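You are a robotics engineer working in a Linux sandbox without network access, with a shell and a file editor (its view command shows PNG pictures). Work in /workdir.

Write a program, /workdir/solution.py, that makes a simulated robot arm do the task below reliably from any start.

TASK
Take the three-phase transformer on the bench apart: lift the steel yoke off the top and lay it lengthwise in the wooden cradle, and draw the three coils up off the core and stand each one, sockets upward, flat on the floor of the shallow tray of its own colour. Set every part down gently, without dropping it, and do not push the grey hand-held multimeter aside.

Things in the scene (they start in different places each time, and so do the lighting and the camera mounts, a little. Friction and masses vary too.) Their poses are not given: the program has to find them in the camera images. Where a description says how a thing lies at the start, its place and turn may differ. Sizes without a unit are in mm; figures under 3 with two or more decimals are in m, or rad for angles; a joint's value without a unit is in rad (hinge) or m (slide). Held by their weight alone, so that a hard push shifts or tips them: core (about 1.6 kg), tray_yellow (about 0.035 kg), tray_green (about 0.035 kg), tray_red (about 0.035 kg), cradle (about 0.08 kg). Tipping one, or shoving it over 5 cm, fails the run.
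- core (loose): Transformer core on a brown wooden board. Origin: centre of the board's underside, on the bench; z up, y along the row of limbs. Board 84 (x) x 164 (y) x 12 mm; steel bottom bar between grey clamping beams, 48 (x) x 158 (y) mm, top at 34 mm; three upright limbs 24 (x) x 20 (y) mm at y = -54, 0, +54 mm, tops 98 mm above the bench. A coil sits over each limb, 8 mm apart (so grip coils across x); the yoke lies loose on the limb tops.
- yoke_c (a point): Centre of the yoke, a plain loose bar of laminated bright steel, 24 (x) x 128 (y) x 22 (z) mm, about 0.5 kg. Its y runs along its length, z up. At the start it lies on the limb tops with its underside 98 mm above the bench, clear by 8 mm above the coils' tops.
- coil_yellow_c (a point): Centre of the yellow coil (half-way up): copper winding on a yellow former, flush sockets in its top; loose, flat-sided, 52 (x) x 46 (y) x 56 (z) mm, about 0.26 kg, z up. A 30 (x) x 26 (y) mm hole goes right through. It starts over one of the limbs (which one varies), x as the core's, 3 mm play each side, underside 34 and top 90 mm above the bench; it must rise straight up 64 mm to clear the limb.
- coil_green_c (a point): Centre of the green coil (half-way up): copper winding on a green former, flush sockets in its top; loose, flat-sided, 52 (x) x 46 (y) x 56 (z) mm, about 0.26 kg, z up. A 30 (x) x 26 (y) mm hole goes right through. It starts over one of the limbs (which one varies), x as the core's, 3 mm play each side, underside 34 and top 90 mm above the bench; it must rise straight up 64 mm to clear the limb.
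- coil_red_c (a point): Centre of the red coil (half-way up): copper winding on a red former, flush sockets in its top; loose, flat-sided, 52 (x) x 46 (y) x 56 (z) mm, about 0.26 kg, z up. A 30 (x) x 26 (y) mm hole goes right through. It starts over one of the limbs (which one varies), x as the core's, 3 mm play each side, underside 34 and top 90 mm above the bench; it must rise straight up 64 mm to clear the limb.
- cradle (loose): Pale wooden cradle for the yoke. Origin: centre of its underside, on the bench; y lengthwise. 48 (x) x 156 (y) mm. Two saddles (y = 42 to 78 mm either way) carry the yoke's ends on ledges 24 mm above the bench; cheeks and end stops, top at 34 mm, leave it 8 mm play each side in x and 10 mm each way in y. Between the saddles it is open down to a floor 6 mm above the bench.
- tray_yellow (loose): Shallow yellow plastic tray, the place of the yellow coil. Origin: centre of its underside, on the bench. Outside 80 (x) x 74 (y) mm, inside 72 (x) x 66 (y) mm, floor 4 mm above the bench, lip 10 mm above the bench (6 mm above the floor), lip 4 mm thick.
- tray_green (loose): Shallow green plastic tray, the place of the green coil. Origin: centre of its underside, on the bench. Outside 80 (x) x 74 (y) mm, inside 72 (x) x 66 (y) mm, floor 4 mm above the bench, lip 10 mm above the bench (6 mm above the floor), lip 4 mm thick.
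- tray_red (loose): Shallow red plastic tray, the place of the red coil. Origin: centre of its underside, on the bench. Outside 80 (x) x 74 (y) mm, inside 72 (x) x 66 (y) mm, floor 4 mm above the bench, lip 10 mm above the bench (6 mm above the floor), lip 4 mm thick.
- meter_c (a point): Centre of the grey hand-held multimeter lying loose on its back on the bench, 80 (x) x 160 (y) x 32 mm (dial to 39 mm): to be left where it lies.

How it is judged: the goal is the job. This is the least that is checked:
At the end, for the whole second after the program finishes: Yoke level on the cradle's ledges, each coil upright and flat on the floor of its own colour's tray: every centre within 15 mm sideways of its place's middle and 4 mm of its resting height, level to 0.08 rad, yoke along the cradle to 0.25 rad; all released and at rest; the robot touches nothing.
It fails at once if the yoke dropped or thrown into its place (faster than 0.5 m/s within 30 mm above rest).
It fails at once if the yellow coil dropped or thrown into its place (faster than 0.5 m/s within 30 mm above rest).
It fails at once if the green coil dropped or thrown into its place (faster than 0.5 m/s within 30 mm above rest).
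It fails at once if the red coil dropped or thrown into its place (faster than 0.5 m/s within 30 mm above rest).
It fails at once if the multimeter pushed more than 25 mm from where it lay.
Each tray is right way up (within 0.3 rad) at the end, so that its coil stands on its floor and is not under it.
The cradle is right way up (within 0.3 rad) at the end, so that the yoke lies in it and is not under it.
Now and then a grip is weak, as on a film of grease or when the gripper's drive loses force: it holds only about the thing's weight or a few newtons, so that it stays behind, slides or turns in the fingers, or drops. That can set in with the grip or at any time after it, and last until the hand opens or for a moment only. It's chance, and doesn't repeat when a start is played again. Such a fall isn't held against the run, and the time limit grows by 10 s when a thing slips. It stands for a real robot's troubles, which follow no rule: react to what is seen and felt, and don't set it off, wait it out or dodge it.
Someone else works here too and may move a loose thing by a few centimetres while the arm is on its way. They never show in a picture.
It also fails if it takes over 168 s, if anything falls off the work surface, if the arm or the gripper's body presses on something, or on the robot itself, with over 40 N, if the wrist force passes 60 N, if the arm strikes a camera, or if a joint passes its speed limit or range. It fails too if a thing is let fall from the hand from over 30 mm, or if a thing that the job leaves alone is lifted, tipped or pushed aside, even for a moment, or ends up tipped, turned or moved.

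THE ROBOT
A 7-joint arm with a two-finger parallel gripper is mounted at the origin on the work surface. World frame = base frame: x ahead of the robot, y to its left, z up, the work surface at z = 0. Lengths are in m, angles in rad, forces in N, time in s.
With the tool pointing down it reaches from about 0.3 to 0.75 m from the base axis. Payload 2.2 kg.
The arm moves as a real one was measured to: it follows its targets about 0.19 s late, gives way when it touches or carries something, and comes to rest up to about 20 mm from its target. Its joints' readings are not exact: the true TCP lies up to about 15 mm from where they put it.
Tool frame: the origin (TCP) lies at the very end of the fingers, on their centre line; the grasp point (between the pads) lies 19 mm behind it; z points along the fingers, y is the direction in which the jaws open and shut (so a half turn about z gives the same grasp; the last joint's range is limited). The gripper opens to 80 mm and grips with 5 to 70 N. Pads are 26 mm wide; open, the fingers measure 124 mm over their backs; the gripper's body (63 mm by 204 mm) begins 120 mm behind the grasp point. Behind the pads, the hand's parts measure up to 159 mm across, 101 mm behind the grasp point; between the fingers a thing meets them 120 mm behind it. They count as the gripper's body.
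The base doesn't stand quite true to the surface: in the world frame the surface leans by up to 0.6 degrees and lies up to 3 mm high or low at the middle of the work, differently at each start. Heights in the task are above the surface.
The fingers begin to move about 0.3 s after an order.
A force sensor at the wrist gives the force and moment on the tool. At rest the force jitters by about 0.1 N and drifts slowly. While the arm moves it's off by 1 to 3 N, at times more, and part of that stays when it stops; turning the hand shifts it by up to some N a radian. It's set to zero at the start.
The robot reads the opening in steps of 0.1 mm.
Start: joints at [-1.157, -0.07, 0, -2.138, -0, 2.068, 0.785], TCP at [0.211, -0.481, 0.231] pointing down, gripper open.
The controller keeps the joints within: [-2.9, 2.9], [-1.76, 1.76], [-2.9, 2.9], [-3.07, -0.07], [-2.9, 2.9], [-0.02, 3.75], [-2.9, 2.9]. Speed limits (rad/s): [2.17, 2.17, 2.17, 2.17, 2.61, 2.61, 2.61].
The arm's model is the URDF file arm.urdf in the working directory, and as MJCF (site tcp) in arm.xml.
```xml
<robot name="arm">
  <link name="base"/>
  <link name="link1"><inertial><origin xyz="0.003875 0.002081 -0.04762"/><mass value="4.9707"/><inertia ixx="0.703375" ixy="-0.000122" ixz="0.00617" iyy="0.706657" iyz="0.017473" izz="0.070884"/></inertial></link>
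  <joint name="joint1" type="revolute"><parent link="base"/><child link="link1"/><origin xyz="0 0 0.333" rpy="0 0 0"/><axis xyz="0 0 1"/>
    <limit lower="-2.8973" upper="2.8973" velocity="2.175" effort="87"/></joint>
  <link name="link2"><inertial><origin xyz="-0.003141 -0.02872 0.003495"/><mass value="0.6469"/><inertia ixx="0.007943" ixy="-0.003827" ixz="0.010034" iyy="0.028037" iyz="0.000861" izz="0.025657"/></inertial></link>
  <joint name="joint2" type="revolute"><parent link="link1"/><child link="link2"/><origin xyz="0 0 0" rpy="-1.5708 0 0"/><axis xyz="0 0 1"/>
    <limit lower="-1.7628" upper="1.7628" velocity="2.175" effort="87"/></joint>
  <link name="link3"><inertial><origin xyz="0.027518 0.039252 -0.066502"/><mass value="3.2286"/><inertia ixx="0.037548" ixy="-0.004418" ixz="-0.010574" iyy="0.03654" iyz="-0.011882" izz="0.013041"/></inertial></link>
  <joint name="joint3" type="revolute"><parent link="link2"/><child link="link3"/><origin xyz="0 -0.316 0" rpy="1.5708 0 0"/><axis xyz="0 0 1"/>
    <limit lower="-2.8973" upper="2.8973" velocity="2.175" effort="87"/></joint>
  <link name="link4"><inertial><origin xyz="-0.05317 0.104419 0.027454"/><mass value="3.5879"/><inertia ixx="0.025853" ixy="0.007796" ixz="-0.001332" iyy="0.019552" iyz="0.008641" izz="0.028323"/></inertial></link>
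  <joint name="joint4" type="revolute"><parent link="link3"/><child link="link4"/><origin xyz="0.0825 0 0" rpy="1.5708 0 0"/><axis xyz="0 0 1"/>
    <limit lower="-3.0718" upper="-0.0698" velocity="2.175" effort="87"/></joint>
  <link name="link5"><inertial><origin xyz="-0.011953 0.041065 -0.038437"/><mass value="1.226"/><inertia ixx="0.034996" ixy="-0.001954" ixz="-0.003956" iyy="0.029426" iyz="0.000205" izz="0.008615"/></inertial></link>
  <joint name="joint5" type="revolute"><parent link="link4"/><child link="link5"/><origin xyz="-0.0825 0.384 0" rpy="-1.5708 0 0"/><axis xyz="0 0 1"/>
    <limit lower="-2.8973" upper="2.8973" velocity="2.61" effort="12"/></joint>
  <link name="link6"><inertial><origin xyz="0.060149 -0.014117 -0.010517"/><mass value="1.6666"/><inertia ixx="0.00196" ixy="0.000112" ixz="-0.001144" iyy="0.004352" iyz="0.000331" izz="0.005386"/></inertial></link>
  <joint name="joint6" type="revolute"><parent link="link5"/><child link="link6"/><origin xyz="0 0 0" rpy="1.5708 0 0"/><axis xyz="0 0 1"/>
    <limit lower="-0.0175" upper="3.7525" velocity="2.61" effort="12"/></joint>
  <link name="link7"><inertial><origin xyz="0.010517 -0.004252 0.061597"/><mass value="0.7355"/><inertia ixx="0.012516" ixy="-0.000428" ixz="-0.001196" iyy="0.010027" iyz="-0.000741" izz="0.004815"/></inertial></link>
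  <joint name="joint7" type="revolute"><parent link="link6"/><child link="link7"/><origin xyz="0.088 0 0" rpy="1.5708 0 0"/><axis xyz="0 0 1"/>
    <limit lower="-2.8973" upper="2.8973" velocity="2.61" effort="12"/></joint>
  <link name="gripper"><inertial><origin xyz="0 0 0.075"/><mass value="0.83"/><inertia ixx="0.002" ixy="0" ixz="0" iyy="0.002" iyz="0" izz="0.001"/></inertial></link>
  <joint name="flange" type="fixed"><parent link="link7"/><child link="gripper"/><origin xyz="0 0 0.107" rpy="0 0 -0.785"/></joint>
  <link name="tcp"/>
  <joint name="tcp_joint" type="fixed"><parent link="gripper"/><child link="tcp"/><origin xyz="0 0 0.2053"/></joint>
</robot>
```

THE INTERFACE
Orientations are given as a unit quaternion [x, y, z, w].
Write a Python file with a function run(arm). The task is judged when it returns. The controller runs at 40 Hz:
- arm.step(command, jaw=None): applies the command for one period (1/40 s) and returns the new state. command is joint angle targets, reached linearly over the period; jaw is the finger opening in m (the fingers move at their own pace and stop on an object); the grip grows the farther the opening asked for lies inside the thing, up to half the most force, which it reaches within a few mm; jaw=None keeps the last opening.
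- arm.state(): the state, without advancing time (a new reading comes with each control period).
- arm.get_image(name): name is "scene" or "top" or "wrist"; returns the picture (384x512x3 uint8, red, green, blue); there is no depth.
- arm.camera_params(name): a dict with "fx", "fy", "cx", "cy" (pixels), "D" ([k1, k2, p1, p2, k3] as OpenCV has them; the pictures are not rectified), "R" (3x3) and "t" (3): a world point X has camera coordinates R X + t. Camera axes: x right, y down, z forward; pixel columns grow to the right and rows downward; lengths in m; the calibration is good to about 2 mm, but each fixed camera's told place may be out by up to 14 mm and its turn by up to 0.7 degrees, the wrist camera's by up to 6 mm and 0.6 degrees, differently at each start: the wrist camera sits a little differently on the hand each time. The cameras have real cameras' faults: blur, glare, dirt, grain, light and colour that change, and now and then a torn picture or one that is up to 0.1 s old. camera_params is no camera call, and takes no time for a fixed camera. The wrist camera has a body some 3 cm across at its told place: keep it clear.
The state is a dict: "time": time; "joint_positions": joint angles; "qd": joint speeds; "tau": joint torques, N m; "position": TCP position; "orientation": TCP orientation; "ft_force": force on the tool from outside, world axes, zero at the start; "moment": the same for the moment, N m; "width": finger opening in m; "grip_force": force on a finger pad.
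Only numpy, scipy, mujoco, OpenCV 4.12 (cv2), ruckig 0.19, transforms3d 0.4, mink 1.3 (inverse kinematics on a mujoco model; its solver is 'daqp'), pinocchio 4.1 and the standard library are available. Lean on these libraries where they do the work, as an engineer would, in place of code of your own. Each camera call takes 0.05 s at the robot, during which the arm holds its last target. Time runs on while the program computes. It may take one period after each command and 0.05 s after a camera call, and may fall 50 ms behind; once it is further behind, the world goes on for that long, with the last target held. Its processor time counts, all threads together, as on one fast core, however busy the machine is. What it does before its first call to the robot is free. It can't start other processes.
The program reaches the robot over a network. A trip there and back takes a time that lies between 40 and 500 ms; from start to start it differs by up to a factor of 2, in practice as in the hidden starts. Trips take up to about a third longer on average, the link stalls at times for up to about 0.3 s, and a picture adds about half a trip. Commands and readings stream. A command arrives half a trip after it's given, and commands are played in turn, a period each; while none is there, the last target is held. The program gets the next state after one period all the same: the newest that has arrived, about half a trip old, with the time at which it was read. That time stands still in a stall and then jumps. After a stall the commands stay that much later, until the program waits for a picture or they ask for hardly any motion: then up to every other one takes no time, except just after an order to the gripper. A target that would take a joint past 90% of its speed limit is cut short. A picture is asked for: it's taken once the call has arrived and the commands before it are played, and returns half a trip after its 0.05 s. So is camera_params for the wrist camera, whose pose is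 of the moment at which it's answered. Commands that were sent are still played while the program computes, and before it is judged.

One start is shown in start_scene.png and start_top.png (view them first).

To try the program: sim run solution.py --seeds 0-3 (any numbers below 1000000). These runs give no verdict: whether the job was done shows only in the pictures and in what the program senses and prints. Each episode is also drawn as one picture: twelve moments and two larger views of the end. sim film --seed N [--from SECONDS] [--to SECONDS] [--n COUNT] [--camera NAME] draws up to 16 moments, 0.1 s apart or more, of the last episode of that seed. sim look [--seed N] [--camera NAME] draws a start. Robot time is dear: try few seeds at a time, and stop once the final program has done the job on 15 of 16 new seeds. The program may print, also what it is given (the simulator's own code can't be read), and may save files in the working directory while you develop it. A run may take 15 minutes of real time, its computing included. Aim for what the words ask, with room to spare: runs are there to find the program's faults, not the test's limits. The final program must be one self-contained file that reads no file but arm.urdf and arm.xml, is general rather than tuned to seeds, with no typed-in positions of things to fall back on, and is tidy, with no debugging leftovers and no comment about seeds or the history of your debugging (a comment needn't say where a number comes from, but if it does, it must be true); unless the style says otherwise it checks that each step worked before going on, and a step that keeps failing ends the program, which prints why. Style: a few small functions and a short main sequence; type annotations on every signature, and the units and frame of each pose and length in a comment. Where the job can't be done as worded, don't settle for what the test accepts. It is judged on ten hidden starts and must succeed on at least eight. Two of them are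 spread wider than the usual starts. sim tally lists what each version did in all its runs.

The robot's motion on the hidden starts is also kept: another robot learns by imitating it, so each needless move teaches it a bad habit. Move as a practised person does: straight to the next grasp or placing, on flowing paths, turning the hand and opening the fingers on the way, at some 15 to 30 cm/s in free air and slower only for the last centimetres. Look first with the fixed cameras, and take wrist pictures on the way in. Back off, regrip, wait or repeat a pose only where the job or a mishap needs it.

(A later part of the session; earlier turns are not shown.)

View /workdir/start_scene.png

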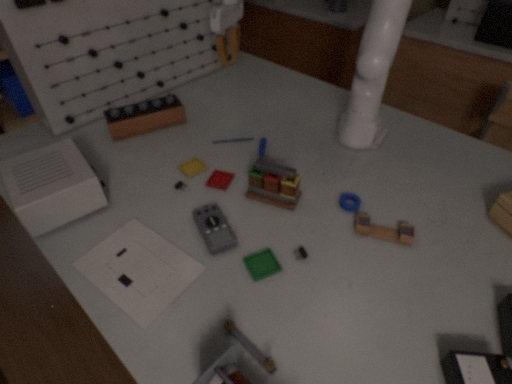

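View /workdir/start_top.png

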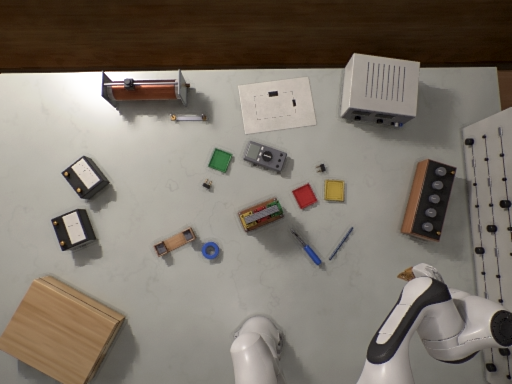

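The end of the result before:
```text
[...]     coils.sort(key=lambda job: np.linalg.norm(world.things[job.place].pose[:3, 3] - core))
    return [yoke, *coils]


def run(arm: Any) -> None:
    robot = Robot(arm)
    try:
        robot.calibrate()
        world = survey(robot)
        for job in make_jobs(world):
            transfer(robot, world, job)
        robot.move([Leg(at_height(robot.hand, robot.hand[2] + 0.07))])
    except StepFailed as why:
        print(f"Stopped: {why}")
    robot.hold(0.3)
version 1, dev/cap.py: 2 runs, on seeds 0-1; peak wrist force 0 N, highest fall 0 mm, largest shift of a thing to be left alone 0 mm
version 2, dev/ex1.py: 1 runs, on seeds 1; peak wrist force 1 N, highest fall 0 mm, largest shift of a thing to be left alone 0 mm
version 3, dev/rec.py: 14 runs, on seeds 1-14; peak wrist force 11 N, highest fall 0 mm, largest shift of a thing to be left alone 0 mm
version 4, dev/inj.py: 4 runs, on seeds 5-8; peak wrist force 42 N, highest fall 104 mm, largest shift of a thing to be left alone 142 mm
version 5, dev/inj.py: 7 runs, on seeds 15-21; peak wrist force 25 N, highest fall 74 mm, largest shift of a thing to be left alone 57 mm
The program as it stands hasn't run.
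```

```bash
cd /workdir && sim run solution.py --seeds 100-103
```

```text
seed 100: ran (45.34 s, 2.48 s of it while the program computed)
  peaks (forces smoothed over 0.04 s; joint_speed as a share of its limit): {'wrist_N': 6.9, 'joint_speed': 0.29}
seed 101: ran (44.85 s, 1.79 s of it while the program computed)
  peaks (forces smoothed over 0.04 s; joint_speed as a share of its limit): {'wrist_N': 7.1, 'joint_speed': 0.56}
seed 102: ran (51.64 s, 2.78 s of it while the program computed)
  peaks (forces smoothed over 0.04 s; joint_speed as a share of its limit): {'wrist_N': 7.19, 'joint_speed': 0.43}; upsets: ['cradle was moved 26 mm at 9.8 s']
  printed:
    yellow coil: it slipped out of the fingers
seed 103: ran (50.37 s, 2.12 s of it while the program computed)
  peaks (forces smoothed over 0.04 s; joint_speed as a share of its limit): {'wrist_N': 6.08, 'joint_speed': 0.5}; upsets: ['cradle was moved 18 mm at 10.9 s']
seed 100 drawn, picture: /workdir/pics/film_32_100.png
seed 101 drawn, picture: /workdir/pics/film_32_101.png
seed 102 drawn, picture: /workdir/pics/film_32_102.png
seed 103 drawn, picture: /workdir/pics/film_32_103.png
4 run
```

View /workdir/pics/film_32_102.png

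```bash
cd /workdir && cat > dev/ends.py <<'E'
import sys,cv2,numpy as np
ims=[]
for p in sys.argv[1:]:
    im=cv2.imread(p)[675:]
    cv2.putText(im,p.split('_')[-1],(10,50),0,1,(0,0,255),2); ims.append(im)
print(ims[0].shape)
cv2.imwrite('dev/m.png',np.vstack(ims))
E
python dev/ends.py pics/film_32_10[013].png
```

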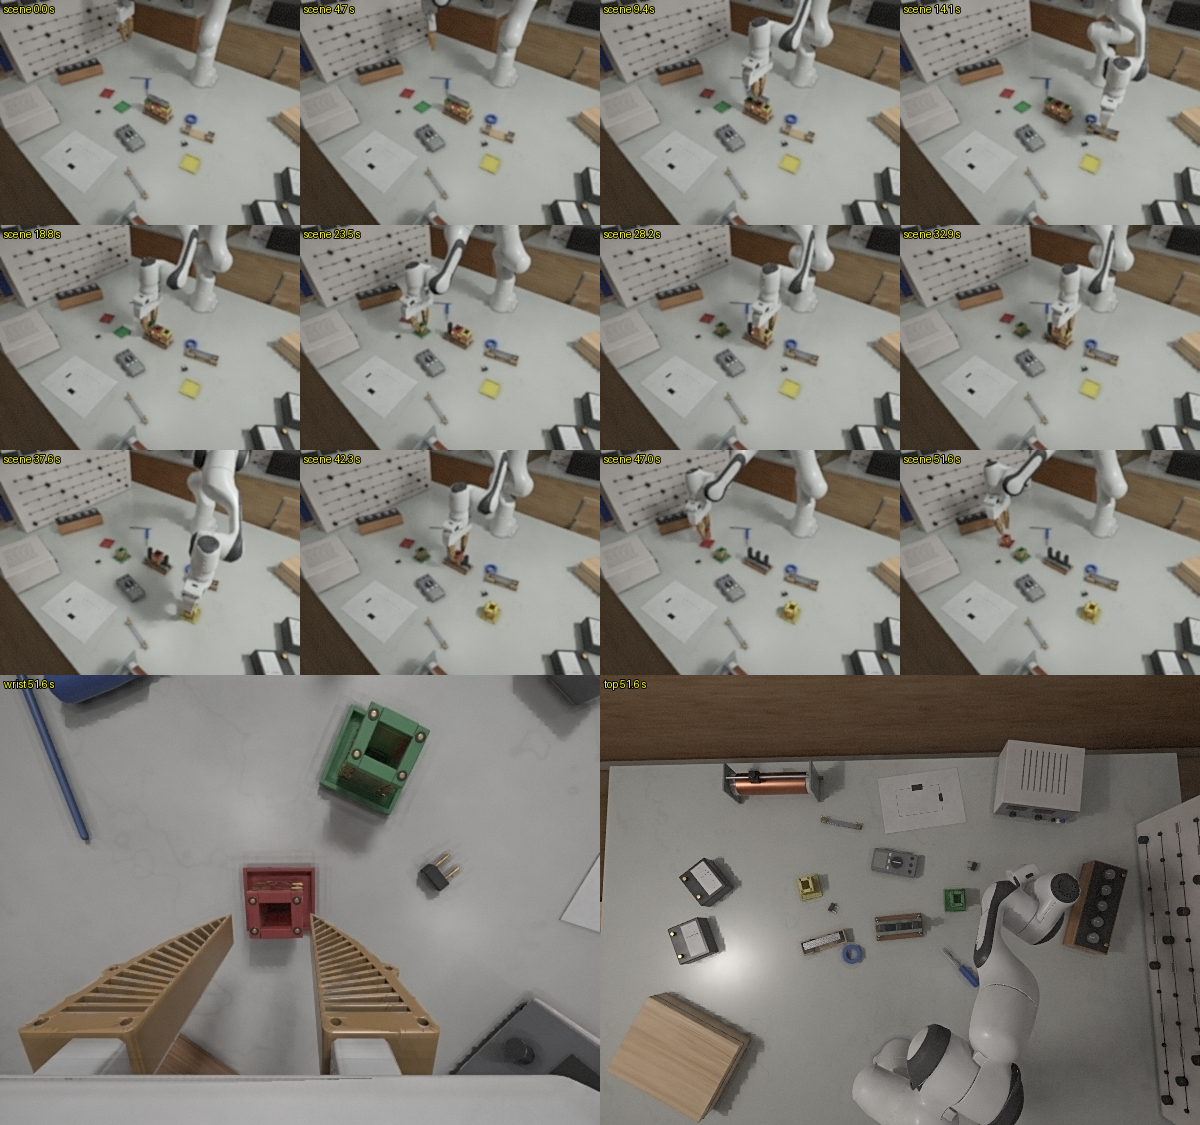

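```text
(450, 1200, 3)
```

View /workdir/dev/m.png

```bash
cd /workdir && sim run solution.py --seeds 104-107
```

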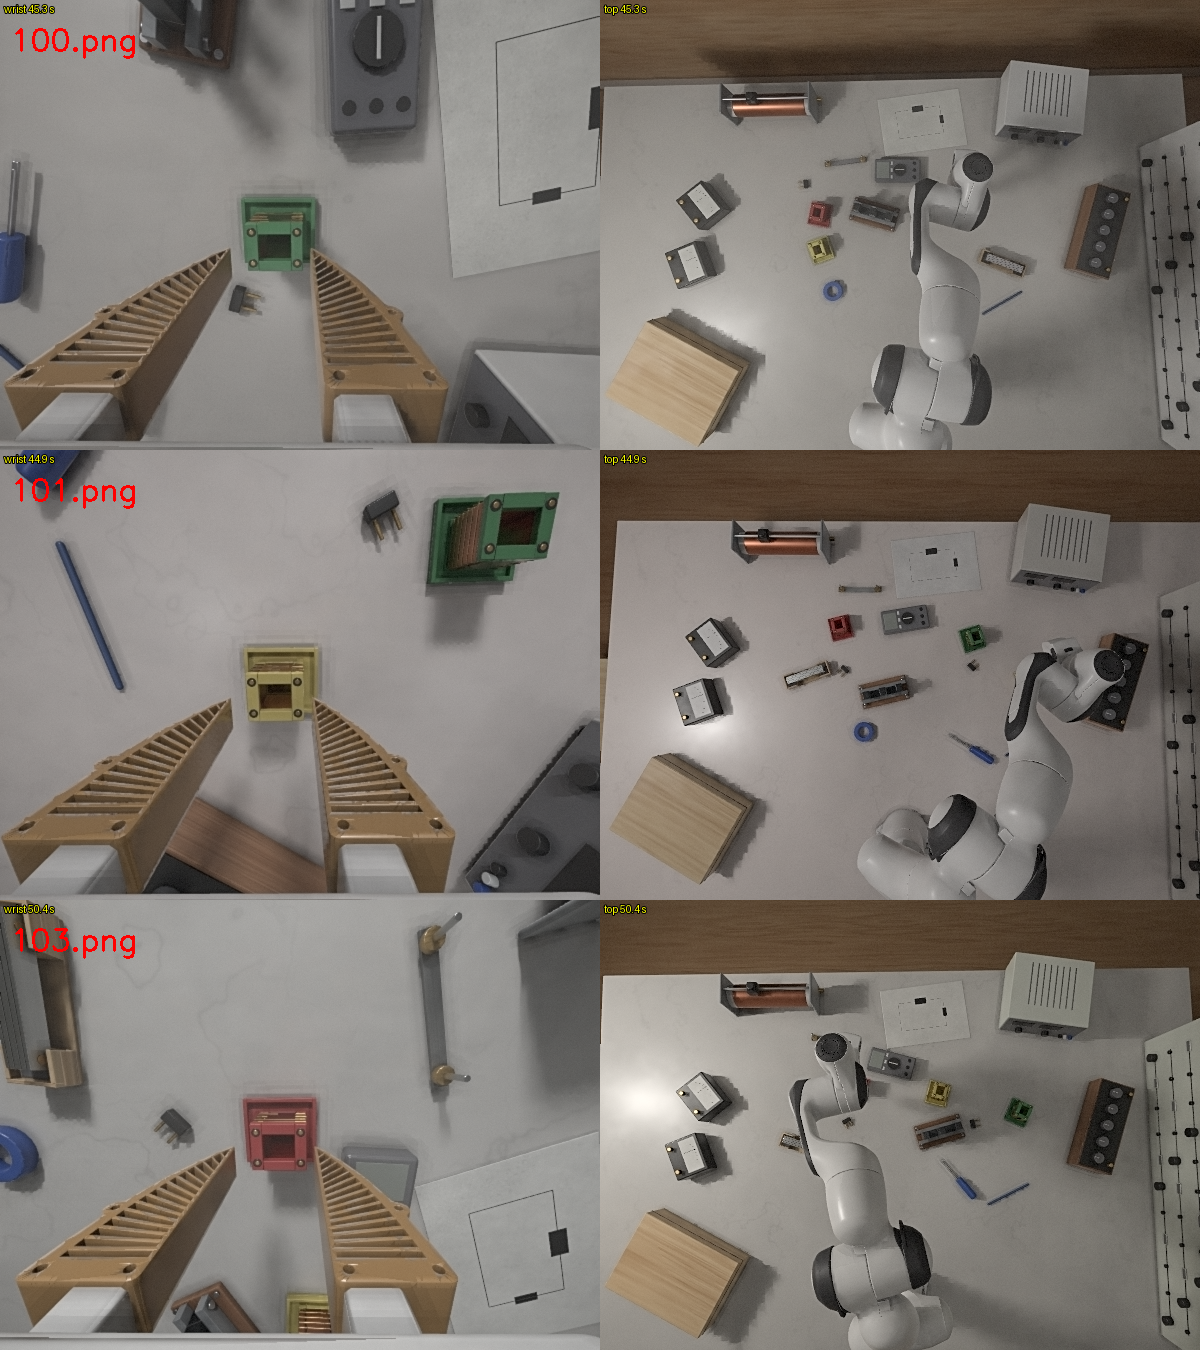

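```text
seed 104: ran (45.12 s, 2.52 s of it while the program computed)
  peaks (forces smoothed over 0.04 s; joint_speed as a share of its limit): {'wrist_N': 11.22, 'joint_speed': 0.55}
seed 105: ran (48.58 s, 1.77 s of it while the program computed)
  peaks (forces smoothed over 0.04 s; joint_speed as a share of its limit): {'wrist_N': 6.26, 'joint_speed': 0.48}; upsets: ['cradle was moved 29 mm at 10.0 s']
seed 106: ran (44.26 s, 1.84 s of it while the program computed)
  peaks (forces smoothed over 0.04 s; joint_speed as a share of its limit): {'wrist_N': 7.12, 'joint_speed': 0.51}
seed 107: ran (44.97 s, 1.79 s of it while the program computed)
  peaks (forces smoothed over 0.04 s; joint_speed as a share of its limit): {'wrist_N': 7.57, 'joint_speed': 0.45}
seed 104 drawn, picture: /workdir/pics/film_36_104.png
seed 105 drawn, picture: /workdir/pics/film_36_105.png
seed 106 drawn, picture: /workdir/pics/film_36_106.png
seed 107 drawn, picture: /workdir/pics/film_36_107.png
4 run
```

```bash
cd /workdir && python dev/ends.py pics/film_36_10[4-7].png
```

View /workdir/dev/m.png

```text
(450, 1200, 3)
```

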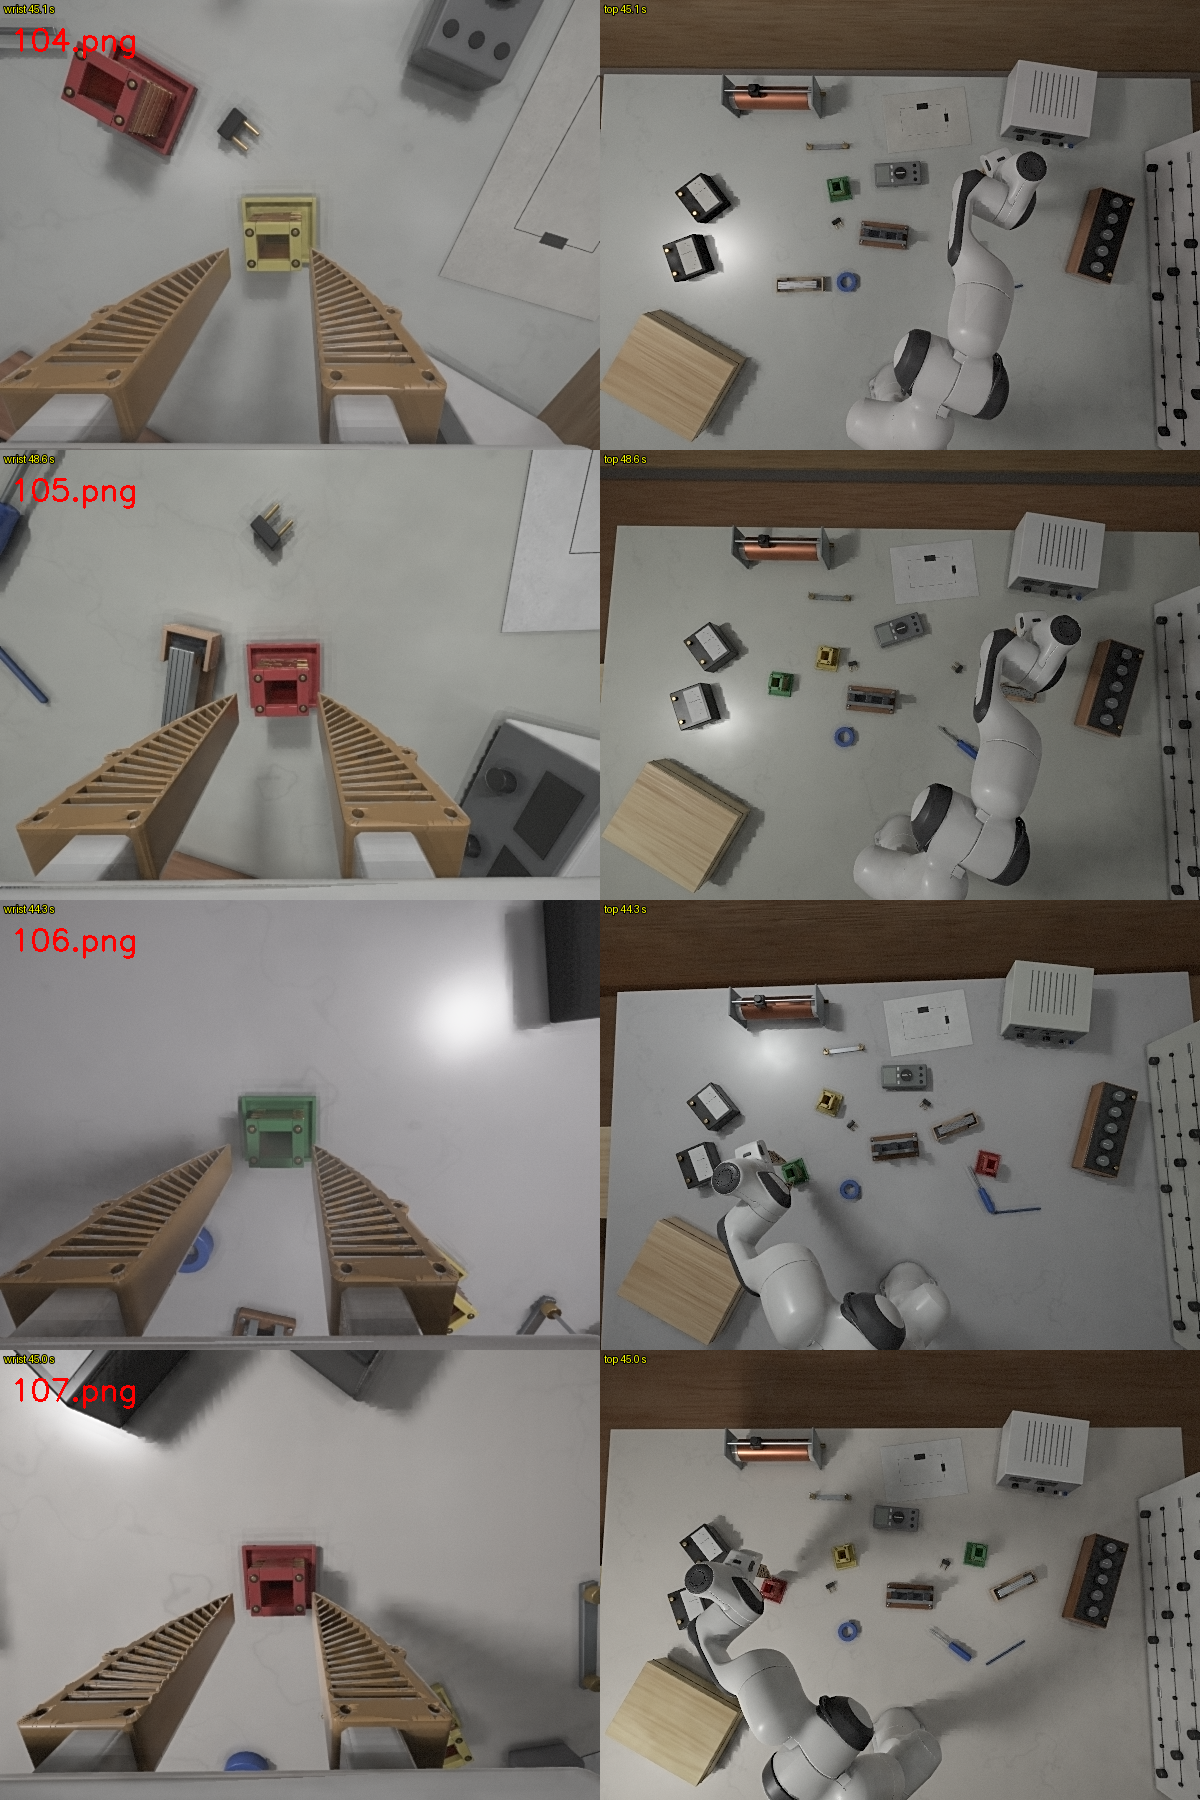

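```bash
cd /workdir && sim run solution.py --seeds 108-111 && python dev/ends.py pics/film_*_10[89].png pics/film_*_11[01].png
```

View /workdir/dev/m.png

```text
seed 108: ran (45.4 s, 1.78 s of it while the program computed)
  peaks (forces smoothed over 0.04 s; joint_speed as a share of its limit): {'wrist_N': 7.81, 'joint_speed': 0.44}; upsets: ['cradle was moved 27 mm at 8.1 s']
seed 109: ran (54.56 s, 2.49 s of it while the program computed)
  peaks (forces smoothed over 0.04 s; joint_speed as a share of its limit): {'wrist_N': 9.77, 'joint_speed': 0.72}
  printed:
    The fingers are hard to see; going by the wrist camera's told mount.
    green coil: it slipped out of the fingers
seed 110: ran (50.59 s, 2.66 s of it while the program computed)
  peaks (forces smoothed over 0.04 s; joint_speed as a share of its limit): {'wrist_N': 6.45, 'joint_speed': 0.46}
  printed:
    yellow coil: it slipped out of the fingers
seed 111: ran (48.96 s, 1.62 s of it while the program computed)
  peaks (forces smoothed over 0.04 s; joint_speed as a share of its limit): {'wrist_N': 7.1, 'joint_speed': 0.36}
seed 108 drawn, picture: /workdir/pics/film_40_108.png
seed 109 drawn, picture: /workdir/pics/film_40_109.png
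seed 110 drawn, picture: /workdir/pics/film_40_110.png
seed 111 drawn, picture: /workdir/pics/film_40_111.png
4 run
(450, 1200, 3)
```

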